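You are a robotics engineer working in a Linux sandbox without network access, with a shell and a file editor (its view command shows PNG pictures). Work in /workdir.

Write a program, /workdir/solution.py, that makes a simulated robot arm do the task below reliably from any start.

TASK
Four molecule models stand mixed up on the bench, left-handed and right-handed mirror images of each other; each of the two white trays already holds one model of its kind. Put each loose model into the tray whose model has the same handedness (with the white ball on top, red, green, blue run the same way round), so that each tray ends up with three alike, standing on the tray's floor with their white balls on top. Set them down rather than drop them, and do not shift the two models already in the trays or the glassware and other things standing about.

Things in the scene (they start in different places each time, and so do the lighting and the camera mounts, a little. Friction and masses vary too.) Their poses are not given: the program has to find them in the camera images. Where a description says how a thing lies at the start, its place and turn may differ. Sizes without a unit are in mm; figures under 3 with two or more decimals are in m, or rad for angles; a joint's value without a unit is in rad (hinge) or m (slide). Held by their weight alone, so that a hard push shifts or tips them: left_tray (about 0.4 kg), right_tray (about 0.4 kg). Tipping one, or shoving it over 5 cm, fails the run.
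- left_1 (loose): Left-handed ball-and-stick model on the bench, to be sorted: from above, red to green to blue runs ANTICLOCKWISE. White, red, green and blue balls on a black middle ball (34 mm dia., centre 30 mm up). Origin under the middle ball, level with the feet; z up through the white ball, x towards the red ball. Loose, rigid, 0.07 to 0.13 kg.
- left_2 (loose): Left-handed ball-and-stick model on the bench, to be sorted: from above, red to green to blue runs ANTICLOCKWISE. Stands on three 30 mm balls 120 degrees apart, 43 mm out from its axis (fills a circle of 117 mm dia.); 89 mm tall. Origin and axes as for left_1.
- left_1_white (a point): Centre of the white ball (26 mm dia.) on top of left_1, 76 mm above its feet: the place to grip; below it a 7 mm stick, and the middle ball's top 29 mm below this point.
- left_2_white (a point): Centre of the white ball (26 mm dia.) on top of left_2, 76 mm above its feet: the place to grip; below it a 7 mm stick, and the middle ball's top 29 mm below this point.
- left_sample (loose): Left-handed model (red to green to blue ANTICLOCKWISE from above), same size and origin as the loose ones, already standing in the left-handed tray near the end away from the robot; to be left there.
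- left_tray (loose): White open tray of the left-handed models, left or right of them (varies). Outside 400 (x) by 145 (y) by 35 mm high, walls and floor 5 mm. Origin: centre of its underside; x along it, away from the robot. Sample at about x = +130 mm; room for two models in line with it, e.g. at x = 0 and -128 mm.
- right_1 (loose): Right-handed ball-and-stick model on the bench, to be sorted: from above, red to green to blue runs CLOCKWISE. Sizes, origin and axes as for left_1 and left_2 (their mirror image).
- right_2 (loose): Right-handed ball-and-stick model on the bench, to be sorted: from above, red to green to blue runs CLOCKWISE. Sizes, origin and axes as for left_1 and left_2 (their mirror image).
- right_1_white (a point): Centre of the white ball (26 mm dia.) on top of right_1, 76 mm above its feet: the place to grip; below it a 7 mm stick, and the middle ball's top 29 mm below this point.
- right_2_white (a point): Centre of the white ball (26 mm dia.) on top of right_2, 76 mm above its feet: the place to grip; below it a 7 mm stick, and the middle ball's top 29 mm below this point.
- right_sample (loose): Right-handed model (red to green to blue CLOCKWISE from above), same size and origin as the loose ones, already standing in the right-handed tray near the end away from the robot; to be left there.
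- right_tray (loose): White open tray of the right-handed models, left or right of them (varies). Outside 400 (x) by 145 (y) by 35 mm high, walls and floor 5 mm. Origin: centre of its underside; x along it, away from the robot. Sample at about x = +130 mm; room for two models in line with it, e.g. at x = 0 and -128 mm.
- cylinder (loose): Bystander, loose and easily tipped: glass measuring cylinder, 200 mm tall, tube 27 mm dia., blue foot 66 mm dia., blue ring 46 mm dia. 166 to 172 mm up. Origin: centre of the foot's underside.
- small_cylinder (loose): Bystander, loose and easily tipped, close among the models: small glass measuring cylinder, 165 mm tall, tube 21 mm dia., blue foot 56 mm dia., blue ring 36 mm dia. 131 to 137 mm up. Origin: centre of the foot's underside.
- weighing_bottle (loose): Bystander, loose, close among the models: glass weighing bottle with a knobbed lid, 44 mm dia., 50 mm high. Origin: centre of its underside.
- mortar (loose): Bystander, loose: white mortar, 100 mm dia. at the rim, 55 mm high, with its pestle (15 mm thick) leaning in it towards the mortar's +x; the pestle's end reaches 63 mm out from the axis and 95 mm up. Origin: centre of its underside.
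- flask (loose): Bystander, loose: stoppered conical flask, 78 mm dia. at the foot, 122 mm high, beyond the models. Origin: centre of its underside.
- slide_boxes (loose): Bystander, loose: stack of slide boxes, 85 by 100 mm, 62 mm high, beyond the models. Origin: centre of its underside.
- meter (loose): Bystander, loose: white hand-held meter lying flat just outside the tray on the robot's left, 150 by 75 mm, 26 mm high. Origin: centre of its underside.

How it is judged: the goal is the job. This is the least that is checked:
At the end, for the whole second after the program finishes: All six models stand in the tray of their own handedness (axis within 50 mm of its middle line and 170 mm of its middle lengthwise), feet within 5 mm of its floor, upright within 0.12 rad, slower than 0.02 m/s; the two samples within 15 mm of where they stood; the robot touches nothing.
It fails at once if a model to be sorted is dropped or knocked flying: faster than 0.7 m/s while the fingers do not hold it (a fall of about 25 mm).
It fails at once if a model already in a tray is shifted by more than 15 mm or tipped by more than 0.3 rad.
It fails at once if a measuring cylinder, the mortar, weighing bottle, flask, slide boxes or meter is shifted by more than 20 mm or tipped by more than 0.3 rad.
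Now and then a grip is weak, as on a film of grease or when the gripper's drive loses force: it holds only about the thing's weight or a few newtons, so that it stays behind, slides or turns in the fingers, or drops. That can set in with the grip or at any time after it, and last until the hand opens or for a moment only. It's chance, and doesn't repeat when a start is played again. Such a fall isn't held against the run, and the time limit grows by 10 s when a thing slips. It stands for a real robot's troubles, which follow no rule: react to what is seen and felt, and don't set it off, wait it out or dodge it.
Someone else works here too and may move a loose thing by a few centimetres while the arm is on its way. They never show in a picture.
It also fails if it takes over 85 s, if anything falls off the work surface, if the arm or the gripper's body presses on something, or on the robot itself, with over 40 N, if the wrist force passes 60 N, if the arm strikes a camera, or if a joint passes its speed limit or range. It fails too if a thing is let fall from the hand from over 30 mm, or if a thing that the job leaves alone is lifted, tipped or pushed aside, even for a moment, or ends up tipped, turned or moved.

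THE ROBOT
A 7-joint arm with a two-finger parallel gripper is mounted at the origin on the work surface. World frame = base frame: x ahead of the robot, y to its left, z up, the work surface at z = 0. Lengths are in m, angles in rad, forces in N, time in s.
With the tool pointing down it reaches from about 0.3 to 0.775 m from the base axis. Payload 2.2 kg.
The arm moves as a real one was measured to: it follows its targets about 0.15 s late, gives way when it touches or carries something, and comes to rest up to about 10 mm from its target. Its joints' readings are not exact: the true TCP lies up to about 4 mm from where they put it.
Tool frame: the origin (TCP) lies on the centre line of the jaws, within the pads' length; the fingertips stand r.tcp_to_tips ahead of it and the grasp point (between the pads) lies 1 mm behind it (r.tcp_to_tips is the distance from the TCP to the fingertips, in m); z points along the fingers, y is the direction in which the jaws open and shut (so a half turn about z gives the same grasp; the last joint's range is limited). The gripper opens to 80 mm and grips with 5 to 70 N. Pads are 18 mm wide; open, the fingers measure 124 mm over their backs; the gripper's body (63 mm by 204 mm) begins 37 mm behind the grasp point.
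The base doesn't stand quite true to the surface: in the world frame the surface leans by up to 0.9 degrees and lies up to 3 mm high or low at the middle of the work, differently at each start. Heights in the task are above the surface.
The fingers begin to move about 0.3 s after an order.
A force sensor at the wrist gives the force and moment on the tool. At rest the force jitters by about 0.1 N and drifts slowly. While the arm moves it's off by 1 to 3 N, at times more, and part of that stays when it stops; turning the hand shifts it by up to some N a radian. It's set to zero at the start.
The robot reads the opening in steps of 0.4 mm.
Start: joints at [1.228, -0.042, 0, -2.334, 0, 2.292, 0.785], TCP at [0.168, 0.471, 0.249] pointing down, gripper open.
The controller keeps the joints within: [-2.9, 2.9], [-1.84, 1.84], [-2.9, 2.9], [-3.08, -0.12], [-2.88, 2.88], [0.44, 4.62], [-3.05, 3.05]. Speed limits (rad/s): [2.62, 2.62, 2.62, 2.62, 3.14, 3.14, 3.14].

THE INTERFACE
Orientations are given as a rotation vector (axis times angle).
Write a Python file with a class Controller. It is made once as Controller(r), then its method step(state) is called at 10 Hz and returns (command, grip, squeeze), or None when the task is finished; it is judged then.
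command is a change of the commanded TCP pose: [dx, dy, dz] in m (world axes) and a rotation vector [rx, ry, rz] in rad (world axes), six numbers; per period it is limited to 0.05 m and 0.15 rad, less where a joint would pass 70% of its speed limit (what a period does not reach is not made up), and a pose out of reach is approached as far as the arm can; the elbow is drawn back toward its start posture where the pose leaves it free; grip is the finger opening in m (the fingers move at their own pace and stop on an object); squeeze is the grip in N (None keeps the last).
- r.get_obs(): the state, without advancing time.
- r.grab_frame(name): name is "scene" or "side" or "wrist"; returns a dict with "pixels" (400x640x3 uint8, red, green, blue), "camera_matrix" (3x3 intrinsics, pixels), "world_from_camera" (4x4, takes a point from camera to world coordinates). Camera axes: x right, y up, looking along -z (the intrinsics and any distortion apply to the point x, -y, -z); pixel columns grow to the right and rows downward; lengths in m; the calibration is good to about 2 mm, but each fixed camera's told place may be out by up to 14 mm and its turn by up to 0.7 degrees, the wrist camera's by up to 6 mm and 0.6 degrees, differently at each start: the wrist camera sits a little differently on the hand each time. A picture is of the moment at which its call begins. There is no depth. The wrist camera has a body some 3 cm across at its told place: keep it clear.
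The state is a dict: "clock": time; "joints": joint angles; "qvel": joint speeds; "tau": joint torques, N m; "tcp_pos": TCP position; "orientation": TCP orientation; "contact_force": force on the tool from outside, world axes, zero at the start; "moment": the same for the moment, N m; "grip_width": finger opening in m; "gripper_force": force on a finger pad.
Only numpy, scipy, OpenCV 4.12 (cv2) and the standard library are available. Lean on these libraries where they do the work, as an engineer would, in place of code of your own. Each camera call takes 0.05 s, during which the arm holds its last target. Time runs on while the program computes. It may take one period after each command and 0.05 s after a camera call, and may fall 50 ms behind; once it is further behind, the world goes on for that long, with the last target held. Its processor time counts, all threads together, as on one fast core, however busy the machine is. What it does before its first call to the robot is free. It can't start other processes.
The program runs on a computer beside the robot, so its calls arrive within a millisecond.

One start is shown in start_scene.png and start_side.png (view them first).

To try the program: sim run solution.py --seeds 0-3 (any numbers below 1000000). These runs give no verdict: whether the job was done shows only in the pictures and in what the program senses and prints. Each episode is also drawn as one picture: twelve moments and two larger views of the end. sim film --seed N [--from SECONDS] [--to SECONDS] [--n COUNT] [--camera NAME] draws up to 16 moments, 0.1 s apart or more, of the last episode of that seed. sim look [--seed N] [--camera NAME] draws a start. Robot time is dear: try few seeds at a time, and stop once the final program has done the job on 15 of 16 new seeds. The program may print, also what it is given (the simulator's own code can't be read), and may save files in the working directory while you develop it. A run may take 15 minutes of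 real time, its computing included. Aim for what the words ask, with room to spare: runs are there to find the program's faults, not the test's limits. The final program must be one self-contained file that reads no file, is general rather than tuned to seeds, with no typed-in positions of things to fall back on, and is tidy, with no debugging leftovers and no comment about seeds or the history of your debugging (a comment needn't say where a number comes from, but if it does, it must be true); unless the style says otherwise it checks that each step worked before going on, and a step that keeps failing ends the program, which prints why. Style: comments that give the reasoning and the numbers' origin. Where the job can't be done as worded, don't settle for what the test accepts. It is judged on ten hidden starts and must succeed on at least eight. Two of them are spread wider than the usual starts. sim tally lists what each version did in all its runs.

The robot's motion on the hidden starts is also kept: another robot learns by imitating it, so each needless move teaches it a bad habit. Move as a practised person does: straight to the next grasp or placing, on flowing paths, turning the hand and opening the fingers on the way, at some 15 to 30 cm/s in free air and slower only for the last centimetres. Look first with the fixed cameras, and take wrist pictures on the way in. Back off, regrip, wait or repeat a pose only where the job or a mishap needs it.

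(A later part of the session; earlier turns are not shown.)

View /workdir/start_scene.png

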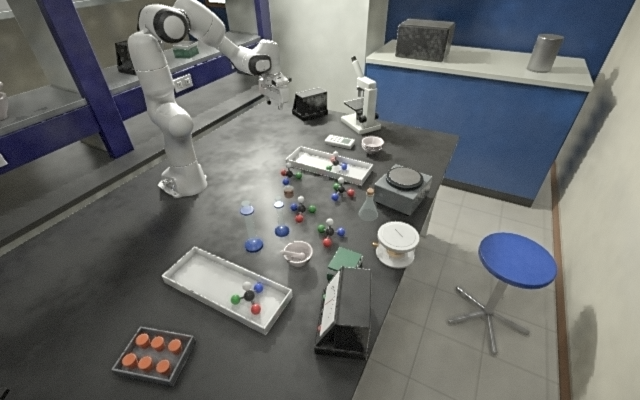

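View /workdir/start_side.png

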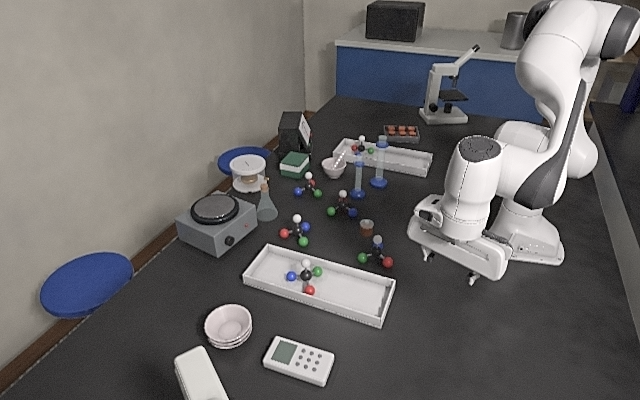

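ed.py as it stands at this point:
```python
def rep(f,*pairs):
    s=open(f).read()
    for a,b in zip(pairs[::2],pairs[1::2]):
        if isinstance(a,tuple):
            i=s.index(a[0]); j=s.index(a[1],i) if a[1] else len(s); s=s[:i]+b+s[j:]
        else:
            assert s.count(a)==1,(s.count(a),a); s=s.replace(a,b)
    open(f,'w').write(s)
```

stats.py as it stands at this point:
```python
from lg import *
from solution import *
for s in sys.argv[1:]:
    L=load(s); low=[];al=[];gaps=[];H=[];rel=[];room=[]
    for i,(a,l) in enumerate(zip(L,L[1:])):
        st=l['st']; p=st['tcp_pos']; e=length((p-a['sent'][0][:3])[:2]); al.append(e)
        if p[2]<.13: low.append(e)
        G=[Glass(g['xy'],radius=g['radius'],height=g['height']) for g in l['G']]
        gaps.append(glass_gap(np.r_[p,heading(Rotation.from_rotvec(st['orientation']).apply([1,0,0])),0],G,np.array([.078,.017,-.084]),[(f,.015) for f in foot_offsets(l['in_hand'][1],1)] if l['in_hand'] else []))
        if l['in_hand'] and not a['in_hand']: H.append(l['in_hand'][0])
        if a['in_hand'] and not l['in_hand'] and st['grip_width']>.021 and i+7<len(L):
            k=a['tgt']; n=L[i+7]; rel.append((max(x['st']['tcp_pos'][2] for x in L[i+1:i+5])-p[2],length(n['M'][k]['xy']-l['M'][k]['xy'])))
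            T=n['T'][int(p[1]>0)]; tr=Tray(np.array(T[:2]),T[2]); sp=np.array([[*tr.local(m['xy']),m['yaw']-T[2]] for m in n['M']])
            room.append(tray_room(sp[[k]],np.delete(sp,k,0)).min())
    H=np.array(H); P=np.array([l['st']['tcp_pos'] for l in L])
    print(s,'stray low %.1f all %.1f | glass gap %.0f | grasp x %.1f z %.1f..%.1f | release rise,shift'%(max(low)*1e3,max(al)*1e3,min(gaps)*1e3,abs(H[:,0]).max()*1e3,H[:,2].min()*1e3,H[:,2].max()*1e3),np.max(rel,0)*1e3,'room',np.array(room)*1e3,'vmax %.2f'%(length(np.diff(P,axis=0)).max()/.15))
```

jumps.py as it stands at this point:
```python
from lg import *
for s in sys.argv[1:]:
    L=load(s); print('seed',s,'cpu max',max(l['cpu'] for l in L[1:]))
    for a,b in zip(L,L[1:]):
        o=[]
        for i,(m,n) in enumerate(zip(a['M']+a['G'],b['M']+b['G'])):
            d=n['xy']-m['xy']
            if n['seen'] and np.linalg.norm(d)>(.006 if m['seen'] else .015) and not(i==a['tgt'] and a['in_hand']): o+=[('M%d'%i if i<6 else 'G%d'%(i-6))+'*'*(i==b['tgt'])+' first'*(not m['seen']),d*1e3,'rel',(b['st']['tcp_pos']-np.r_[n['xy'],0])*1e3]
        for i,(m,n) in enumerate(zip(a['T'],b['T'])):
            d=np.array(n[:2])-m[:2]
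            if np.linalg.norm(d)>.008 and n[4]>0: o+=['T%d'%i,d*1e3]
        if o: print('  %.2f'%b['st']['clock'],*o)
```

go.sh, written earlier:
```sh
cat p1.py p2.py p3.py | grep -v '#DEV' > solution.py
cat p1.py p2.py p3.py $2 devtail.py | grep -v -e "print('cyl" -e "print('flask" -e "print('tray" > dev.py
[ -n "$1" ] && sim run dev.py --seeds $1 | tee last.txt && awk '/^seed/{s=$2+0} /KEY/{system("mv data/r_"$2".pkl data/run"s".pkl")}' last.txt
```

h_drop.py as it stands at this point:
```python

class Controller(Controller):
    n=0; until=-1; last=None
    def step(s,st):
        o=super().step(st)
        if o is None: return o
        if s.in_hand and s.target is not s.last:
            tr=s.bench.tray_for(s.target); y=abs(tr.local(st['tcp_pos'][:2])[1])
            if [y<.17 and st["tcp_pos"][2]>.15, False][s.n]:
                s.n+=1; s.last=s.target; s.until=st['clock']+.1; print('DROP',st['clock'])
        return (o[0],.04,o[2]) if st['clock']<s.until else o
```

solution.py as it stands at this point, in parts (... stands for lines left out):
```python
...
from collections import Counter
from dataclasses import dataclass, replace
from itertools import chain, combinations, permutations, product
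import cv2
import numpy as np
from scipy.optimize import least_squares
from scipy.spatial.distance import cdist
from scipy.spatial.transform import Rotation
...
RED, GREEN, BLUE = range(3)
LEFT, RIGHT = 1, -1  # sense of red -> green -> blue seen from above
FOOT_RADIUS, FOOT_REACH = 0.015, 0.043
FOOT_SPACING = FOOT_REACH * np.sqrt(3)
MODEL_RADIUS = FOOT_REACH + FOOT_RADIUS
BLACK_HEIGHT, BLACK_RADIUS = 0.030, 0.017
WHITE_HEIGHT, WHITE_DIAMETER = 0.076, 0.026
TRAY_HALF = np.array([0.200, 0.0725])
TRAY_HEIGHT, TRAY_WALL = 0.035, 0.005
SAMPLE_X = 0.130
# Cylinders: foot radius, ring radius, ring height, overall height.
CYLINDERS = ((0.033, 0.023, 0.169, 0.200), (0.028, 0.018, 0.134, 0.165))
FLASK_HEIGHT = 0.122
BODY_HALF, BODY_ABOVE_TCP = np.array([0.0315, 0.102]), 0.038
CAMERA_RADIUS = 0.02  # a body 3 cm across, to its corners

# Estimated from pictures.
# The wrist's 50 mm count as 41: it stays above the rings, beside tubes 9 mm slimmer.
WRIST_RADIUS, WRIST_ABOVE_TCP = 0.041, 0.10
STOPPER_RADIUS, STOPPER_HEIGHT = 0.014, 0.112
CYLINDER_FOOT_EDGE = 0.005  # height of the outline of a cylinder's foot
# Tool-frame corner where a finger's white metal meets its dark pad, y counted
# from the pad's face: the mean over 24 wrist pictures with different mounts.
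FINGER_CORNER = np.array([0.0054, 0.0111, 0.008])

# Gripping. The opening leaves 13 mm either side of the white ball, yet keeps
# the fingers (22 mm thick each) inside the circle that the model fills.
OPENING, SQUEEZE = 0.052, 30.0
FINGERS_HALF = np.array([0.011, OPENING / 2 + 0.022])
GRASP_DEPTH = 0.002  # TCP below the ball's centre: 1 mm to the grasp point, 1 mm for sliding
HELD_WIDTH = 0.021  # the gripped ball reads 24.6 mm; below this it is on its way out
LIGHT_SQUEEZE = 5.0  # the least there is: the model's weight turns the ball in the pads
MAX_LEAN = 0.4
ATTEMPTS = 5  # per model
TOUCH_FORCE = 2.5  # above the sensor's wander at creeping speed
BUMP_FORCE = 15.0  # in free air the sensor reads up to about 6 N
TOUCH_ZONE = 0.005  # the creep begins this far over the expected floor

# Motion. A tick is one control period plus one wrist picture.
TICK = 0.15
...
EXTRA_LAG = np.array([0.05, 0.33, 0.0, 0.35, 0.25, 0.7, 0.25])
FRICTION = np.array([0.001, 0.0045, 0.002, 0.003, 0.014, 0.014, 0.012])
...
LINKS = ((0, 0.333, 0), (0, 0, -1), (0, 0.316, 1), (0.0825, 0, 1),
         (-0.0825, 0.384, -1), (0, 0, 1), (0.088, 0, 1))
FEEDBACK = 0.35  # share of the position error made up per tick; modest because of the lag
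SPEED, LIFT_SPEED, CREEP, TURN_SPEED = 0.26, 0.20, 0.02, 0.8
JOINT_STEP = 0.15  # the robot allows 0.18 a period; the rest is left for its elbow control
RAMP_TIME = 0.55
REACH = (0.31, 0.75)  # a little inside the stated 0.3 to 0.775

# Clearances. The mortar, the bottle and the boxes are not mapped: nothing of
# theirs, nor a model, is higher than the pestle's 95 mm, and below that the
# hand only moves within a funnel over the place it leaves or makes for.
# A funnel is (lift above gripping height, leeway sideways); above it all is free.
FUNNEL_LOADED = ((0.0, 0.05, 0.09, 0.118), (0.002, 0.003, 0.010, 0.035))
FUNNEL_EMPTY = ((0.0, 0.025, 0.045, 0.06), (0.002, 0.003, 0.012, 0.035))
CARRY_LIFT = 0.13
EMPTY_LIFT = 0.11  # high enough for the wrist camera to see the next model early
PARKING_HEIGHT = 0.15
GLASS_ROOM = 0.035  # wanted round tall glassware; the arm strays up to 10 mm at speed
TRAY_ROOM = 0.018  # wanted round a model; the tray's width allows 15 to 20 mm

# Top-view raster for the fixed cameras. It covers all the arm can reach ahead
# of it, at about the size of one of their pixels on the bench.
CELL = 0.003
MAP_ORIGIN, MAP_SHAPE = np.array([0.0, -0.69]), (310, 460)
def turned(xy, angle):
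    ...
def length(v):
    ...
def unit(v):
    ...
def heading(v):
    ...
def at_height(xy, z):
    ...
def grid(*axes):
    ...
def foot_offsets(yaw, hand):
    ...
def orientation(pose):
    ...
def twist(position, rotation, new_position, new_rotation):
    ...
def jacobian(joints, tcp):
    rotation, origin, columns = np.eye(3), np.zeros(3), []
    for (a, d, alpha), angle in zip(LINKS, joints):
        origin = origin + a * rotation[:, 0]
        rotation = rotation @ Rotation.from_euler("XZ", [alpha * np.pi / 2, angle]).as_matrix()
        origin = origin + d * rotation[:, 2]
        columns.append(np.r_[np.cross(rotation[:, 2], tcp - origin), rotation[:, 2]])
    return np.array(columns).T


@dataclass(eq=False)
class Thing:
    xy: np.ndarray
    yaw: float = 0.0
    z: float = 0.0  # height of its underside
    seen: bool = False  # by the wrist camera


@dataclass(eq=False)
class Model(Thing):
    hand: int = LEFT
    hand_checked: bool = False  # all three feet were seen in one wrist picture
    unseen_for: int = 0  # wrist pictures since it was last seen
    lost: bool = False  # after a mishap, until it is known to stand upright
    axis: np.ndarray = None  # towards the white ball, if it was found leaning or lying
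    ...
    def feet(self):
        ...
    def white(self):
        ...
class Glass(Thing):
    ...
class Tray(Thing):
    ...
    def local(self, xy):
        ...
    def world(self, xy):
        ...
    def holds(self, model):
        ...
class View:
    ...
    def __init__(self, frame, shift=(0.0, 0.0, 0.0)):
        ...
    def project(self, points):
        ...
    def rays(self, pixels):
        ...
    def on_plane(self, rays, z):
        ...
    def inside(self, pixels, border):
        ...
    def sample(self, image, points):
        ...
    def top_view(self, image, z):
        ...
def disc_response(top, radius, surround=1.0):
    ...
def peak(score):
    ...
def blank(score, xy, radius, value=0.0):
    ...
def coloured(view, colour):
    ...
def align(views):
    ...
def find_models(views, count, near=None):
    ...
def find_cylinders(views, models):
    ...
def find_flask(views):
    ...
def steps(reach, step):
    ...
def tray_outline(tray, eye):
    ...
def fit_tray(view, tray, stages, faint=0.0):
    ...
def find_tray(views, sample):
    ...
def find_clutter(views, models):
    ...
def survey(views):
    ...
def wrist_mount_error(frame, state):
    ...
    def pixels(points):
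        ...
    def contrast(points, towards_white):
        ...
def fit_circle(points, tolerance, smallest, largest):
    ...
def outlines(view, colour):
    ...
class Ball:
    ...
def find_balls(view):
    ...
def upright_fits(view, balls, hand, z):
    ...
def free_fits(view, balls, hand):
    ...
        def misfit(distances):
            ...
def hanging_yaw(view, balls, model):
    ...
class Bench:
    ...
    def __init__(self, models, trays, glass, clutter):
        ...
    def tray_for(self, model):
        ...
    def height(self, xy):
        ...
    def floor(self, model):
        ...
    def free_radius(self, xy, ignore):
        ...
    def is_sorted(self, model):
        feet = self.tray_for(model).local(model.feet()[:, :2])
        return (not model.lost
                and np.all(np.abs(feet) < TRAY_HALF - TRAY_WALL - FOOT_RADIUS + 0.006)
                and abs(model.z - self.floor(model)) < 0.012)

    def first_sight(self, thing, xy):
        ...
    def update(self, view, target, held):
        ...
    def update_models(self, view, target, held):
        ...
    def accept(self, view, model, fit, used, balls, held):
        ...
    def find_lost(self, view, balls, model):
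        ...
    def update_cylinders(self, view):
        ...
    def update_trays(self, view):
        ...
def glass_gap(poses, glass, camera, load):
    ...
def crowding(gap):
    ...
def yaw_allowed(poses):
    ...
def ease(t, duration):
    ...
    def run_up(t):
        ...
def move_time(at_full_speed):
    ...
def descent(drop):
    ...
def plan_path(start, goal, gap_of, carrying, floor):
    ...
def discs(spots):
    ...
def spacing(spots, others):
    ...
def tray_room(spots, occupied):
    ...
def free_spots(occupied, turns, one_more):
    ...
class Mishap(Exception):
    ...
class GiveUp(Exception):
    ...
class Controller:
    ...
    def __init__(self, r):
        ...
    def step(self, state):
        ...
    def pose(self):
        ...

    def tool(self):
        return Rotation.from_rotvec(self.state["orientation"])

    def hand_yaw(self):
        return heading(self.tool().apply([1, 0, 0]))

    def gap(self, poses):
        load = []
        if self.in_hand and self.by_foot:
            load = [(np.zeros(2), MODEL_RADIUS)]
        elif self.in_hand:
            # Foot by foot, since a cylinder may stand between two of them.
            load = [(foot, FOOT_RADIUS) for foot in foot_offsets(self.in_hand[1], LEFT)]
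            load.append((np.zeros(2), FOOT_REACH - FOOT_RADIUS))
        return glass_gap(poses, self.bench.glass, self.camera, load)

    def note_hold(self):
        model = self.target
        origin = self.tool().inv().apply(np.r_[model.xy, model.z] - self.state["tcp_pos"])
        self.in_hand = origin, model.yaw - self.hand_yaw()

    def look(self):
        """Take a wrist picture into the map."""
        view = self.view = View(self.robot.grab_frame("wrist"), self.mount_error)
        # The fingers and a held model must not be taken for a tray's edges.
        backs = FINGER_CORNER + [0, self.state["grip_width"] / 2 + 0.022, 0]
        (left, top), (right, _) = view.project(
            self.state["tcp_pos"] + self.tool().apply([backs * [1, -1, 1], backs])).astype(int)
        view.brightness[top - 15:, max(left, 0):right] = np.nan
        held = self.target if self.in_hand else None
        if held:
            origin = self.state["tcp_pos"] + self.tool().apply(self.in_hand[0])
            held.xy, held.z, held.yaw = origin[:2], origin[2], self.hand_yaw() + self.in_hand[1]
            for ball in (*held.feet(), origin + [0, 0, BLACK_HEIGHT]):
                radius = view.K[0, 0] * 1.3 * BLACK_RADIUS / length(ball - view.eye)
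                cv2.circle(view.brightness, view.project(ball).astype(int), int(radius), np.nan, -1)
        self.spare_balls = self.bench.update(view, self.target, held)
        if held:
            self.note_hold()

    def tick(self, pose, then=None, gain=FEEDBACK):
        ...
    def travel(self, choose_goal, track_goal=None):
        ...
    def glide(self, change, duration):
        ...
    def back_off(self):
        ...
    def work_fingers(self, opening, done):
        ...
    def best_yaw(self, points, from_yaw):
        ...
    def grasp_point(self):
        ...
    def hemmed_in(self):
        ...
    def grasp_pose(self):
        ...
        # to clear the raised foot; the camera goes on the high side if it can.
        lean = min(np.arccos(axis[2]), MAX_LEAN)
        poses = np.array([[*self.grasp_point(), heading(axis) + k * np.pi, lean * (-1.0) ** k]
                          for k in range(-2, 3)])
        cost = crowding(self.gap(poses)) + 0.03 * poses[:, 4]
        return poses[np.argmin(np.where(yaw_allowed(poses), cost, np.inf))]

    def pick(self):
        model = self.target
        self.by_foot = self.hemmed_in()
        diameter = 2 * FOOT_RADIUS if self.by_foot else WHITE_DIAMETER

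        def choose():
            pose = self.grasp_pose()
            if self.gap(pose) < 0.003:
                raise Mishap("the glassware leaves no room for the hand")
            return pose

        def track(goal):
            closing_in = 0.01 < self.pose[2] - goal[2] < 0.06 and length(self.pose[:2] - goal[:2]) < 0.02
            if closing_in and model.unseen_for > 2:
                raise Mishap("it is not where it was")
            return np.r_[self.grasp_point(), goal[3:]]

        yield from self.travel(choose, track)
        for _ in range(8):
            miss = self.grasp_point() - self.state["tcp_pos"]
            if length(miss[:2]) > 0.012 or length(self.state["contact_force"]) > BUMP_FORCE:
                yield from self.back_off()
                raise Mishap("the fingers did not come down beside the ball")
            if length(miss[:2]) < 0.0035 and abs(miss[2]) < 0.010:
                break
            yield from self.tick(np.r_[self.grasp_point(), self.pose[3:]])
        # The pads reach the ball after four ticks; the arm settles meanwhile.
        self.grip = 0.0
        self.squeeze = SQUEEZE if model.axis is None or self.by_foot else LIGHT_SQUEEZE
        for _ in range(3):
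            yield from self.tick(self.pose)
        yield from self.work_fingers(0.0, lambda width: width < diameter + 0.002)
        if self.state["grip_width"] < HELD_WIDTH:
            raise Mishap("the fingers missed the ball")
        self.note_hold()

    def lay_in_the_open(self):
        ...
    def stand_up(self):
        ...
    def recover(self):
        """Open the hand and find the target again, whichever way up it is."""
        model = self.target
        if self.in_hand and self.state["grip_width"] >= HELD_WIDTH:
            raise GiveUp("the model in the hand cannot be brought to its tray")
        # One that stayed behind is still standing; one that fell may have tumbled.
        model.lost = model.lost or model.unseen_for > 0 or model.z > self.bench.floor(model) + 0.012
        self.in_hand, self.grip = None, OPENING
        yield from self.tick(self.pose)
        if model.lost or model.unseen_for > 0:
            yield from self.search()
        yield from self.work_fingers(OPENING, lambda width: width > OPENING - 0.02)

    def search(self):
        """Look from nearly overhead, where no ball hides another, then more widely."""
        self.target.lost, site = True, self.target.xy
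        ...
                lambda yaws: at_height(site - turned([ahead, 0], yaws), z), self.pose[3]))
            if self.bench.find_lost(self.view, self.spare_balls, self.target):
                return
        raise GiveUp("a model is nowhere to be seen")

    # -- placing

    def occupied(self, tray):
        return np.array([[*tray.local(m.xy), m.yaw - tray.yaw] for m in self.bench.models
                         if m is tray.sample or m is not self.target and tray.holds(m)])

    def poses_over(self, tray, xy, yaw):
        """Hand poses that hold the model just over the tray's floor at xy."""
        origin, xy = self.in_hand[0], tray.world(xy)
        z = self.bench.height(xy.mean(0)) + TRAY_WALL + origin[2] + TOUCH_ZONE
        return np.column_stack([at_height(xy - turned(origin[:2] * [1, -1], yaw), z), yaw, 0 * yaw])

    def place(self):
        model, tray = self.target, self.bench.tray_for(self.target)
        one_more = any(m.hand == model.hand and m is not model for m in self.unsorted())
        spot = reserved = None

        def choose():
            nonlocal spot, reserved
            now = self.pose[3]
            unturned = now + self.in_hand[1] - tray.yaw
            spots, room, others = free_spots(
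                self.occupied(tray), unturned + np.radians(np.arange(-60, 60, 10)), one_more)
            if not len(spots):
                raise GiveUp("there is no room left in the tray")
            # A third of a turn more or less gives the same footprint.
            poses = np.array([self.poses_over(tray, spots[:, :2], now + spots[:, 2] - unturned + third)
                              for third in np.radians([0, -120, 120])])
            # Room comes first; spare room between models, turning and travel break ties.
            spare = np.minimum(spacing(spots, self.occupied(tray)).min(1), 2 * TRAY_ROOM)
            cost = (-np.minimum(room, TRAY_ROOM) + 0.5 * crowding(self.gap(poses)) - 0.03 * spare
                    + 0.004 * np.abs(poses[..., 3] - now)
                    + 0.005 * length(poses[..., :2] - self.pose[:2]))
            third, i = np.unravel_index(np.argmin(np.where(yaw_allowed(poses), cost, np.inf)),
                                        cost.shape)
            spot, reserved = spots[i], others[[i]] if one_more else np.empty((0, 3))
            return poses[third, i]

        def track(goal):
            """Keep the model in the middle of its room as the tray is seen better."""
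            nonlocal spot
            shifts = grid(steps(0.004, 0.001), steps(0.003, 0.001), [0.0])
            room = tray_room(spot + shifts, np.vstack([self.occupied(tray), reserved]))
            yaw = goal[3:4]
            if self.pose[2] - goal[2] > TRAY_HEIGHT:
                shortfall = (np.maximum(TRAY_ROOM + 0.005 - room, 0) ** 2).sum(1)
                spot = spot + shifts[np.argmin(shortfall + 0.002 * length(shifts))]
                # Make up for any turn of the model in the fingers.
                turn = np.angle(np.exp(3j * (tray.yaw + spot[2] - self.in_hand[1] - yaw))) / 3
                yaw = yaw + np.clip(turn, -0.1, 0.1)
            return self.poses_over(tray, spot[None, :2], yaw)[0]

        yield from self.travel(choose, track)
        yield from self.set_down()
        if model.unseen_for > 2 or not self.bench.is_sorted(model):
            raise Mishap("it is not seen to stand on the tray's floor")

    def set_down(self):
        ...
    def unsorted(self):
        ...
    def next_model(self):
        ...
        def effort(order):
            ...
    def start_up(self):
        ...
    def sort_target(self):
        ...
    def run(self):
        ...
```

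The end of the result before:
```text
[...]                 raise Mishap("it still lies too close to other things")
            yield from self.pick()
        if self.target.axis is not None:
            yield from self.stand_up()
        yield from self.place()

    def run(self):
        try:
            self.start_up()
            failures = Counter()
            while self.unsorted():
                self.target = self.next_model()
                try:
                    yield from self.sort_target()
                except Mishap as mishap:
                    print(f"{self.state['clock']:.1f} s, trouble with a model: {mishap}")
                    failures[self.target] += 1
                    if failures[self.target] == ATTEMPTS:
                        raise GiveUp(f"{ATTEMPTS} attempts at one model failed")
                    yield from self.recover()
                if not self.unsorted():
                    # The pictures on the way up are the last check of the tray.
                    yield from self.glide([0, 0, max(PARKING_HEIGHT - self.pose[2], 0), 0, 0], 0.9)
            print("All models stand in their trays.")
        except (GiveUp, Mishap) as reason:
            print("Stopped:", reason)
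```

```bash
cd /workdir; python3 - <<'E'
from ed import rep
rep('p1.py',"# Estimated from pictures.\n# The wrist's 50 mm count as 41: it stays above the rings, beside tubes 9 mm slimmer.","# Sizes that are not given and had to be estimated. The wrist's radius of about\n# 50 mm counts as 41: it stays above the rings, beside tubes some 9 mm slimmer.",
"MAX_LEAN = 0.4","MAX_LEAN = 0.4  # clears a lying model's raised foot, with the body still 35 mm off the bench",
"PARKING_HEIGHT = 0.15","PARKING_HEIGHT = 0.15  # fingertips about 45 mm over the white balls","CARRY_LIFT = 0.13","CARRY_LIFT = 0.13  # feet 35 mm over the pestle",
("# Clearances. The mortar","# A funnel is"),"# Clearances. Apart from the tall glassware nothing is higher than the pestle's\n# 95 mm. Paths stay above that, except within a funnel over either end.\n",
"the arm strays up to 10 mm at speed","the arm strays 10 to 15 mm at speed",
"    axis: np.ndarray = None","    in_the_way: bool = False  # it fell into its tray, leaving no room for the next\n    axis: np.ndarray = None",
"FINGERS_HALF = np.array([0.011, OPENING / 2 + 0.022])","FINGERS_HALF = np.array([0.011, OPENING / 2 + FINGER_THICKNESS])","the fingers (22 mm thick each) inside","the fingers inside","CAMERA_RADIUS = ","FINGER_THICKNESS = 0.022  # 124 mm over the backs at an opening of 80\nCAMERA_RADIUS = ")
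rep('p2.py',"return (not model.lost\n","return (not model.lost and not model.in_the_way\n")
rep('p3.py',"/ 2 + 0.022, 0]","/ 2 + FINGER_THICKNESS, 0]",
"            closing_in = 0.01 < self.pose[2] - goal[2] < 0.06 and length(self.pose[:2] - goal[:2]) < 0.02\n            if closing_in and","            to_go = self.pose - goal\n            if 0.01 < to_go[2] < 0.06 and length(to_go[:2]) < 0.02 and",
'''            yield from self.search()
''','''            yield from self.search()
            if self.bench.is_sorted(model) and self.one_more():
                tray = self.bench.tray_for(model)
                _, room, _ = free_spots(self.occupied(tray, None), np.radians(range(0, 120, 10)), False)
                model.in_the_way = room.max(initial=0) < 0.7 * TRAY_ROOM
''',"def occupied(self, tray):\n",'def occupied(self, tray, ignore):\n        """Spots (x, y, yaw in the tray\'s frame) of the models in a tray."""\n',"m is not self.target and tray.holds(m)])\n",'''m is not ignore and tray.holds(m)])

    def one_more(self):
        """Whether another model has yet to go into the target's tray."""
        return any(m.hand == self.target.hand and m is not self.target for m in self.unsorted())
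''',"        one_more = any(m.hand == model.hand and m is not model for m in self.unsorted())\n","        one_more, model.in_the_way = self.one_more(), False\n",
"    def gap(self, poses):\n",'    def gap(self, poses):\n        """Room round the tall glassware at each pose, with what the hand now holds."""\n',
"    def pick(self):\n",'    def pick(self):\n        """Go to the target, steering by the wrist pictures, and grip it."""\n',
"    def place(self):\n",'    def place(self):\n        """Set the held model down in its tray. The sample may stand up to 10 cm nearer\n        the middle than described, so models are turned to nest rather than put in slots."""\n',
"def note_hold(self):\n",'def note_hold(self):\n        """Remember how the target sits in the hand."""\n')
s=open('p3.py').read().replace("self.occupied(tray)","self.occupied(tray, model)"); open('p3.py','w').write(s)
E
sed -i 's/\[y<.17 and st\["tcp_pos"\]\[2\]>.15, False\]/[y<.30 and st["tcp_pos"][2]>.19, False]/' h_drop.py;  bash go.sh 10-12 h_drop.py | grep -v -e KEY -e spot -e END -e drawn; python3 stats.py 10 11 12; python3 jumps.py 10 11 12; grep -E "^ *(def|class) " solution.py | sort | uniq -d
```

```text
seed 10: ran (36.19 s, 0.34 s of it while the program computed)
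  peaks (forces smoothed over 0.04 s; joint_speed as a share of its limit): {'wrist_N': 13.87, 'joint_speed': 0.39}
  printed:
    0.00 plan [0.411 0.195 0.074 1.228 0.   ] 17 top 0.248 gap 0.12
    3.74 plan [0.409 0.351 0.094 1.752 0.   ] 17 top 0.228 gap 0.118
    DROP 4.7917
    5.5 s, trouble with a model: it slipped out of the fingers
    5.64 plan [0.421 0.3   0.22  1.797 0.   ] 5 top 0.213 gap 0.18
    6.39 plan [0.419 0.31  0.33  1.797 0.   ] 6 top 0.324 gap 0.185
    7.29 plan [0.399 0.397 0.33  1.797 0.   ] 6 top 0.33 gap 0.201
      found 8.1917 [0.407 0.354] 0.01909270060042411 None
    8.19 plan [0.522 0.084 0.074 2.547 0.   ] 17 top 0.33 gap 0.034
    11.49 plan [ 0.509 -0.407  0.091  2.024  0.   ] 25 top 0.237 gap 0.037
    16.14 plan [ 0.571 -0.256  0.077  2.036  0.   ] 14 top 0.184 gap 0.16
    18.99 plan [ 0.392 -0.409  0.091  2.036  0.   ] 18 top 0.235 gap 0.16
    19.6 s, trouble with a model: it slipped out of the fingers
      found 20.2917 [ 0.576 -0.255] 0.008331720741070544 None
    20.29 plan [ 0.576 -0.255  0.082  2.036  0.   ] 8 top 0.144 gap 0.158
    22.24 plan [ 0.392 -0.41   0.094  2.036  0.   ] 18 top 0.238 gap 0.157
    25.99 plan [ 0.409 -0.194  0.074  2.024  0.   ] 15 top 0.188 gap 0.159
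    28.99 plan [0.293 0.366 0.093 2.024 0.   ] 27 top 0.239 gap 0.077
    All models stand in their trays.
seed 11: stopped at 23.57 s: the force at the wrist passed 60 N (23.57 s, 0.34 s of it while the program computed)
  peaks (forces smoothed over 0.04 s; joint_speed as a share of its limit): {'wrist_N': 60.46, 'joint_speed': 0.53}
  printed:
    0.00 plan [0.483 0.093 0.074 1.228 0.   ] 20 top 0.248 gap 0.072
    4.19 plan [ 0.408 -0.377  0.085  1.228  0.   ] 25 top 0.206 gap 0.075
    4.8 s, trouble with a model: it slipped out of the fingers
      found 5.4917 [0.478 0.114] 0.0006835858384691591 None
    5.49 plan [0.478 0.114 0.075 1.228 0.   ] 8 top 0.138 gap 0.076
    7.44 plan [ 0.413 -0.379  0.084  1.228  0.   ] 25 top 0.206 gap 0.073
    DROP 9.2417
    10.0 s, trouble with a model: it slipped out of the fingers
    10.09 plan [ 0.416 -0.286  0.22   1.227  0.   ] 5 top 0.22 gap 0.232
      found 10.8417 [ 0.436 -0.293] 0.00904856391809284 [ 0.061 -0.996  0.066]
    10.84 plan [ 0.434 -0.275  0.079  1.227  0.   ] 11 top 0.22 gap 0.212
    13.09 plan [0.1   0.5   0.081 1.227 0.   ] 34 top 0.23 gap 0.163
    19.54 plan [0.093 0.446 0.22  1.227 0.   ] 7 top 0.213 gap 0.58
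      laid 20.5917 [0.107 0.465] -0.0028134275096221746 [ 0.113 -0.929 -0.353]
    20.59 plan [ 0.112  0.423  0.011  1.692 -0.4  ] 13 top 0.212 gap 0.561
seed 12: ran (40.8 s, 0.4 s of it while the program computed)
  peaks (forces smoothed over 0.04 s; joint_speed as a share of its limit): {'wrist_N': 11.22, 'joint_speed': 0.38}
  printed:
    0.00 plan [0.414 0.15  0.074 1.228 0.   ] 18 top 0.248 gap 0.112
    3.89 plan [0.395 0.331 0.085 0.879 0.   ] 17 top 0.221 gap 0.115
    DROP 4.9417
    5.7 s, trouble with a model: it slipped out of the fingers
    5.79 plan [0.372 0.296 0.22  0.884 0.   ] 5 top 0.211 gap 0.203
      found 6.5417 [0.429 0.29 ] 0.011550214699103223 [0.073 0.258 0.963]
    6.54 plan [0.432 0.301 0.084 1.294 0.272] 11 top 0.21 gap 0.158
    11.19 plan [0.432 0.348 0.088 1.643 0.   ] 14 top 0.201 gap 0.152
    14.34 plan [ 0.444 -0.033  0.074  1.885  0.   ] 19 top 0.187 gap 0.037
    17.94 plan [ 0.439 -0.336  0.089  1.711  0.   ] 21 top 0.21 gap 0.036
    21.99 plan [ 0.445 -0.176  0.077  1.696  0.   ] 15 top 0.185 gap 0.039
    24.99 plan [ 0.549 -0.324  0.09   2.569  0.   ] 19 top 0.211 gap 0.039
    28.89 plan [0.642 0.006 0.076 0.976 0.   ] 22 top 0.192 gap 0.029
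    33.39 plan [0.344 0.328 0.085 1.674 0.   ] 27 top 0.324 gap 0.038
    All models stand in their trays.
3 run
10 stray low 13.8 all 13.8 | glass gap 35 | grasp x 1.8 z 74.1..75.3 | release rise,shift [0.  1.1] room [18.5 14.6 13.8] vmax 0.32
11 stray low 7.4 all 14.6 | glass gap 73 | grasp x 17.6 z 70.5..74.6 | release rise,shift [0. 0.] room [-206.7] vmax 0.29
12 stray low 26.7 all 26.7 | glass gap 18 | grasp x 10.8 z 72.6..74.6 | release rise,shift [0.  0.5] room [19.  18.7 17.9 18.5] vmax 0.33
seed 10 cpu max 0.05863181199999978
  1.19 M4* first [  3.6 -28. ] rel [-187.4  241.9  247.3] T1 [  3.6 -28. ]
  1.34 T1 [-4.6 10.9]
  8.19 M4 [-5.4 14.6] rel [-11.2  43.3 327.6]
  23.74 T0 [ 8.  -0.1]
seed 11 cpu max 0.05761191299999968
  1.34 M3* first [-5.3 17.1] rel [-227.6  264.   248.9]
  8.49 G1 first [  3.8 -17.1] rel [-196.4   48.1  194.1]
  10.84 M3* [  5.8 -45.1] rel [-11.1   6.4 223.7]
  13.99 M1 [-2.8 10.1] rel [-21.  -59.8 176.3]
  15.04 M2 [-1.2  6.3] rel [-189.8  -16.1  225.5]
  20.59 M3* [  0.9 -18.2] rel [-12.7 -14.9 196.2]
seed 12 cpu max 0.09988414899999931
  0.59 M4* first [-17.5  19.5] rel [-228.8  300.3  248.3]
  4.94 M2 first [  6.9 -20.8] rel [-42.4 229.  206.6]
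  6.54 M4* [ 30.8 -37.5] rel [-55.1   8.9 192.1]
  15.84 M3 first [-6.9 13.7] rel [-204.8  135.9  186.1]
  19.59 T0 [ 4.  -9.4]
  19.89 T0 [-5.9  6.1]
  32.04 M3* [-5.3 -3.5] rel [-4.  19.6 88.9]
        def choose():
        def track(goal):
```

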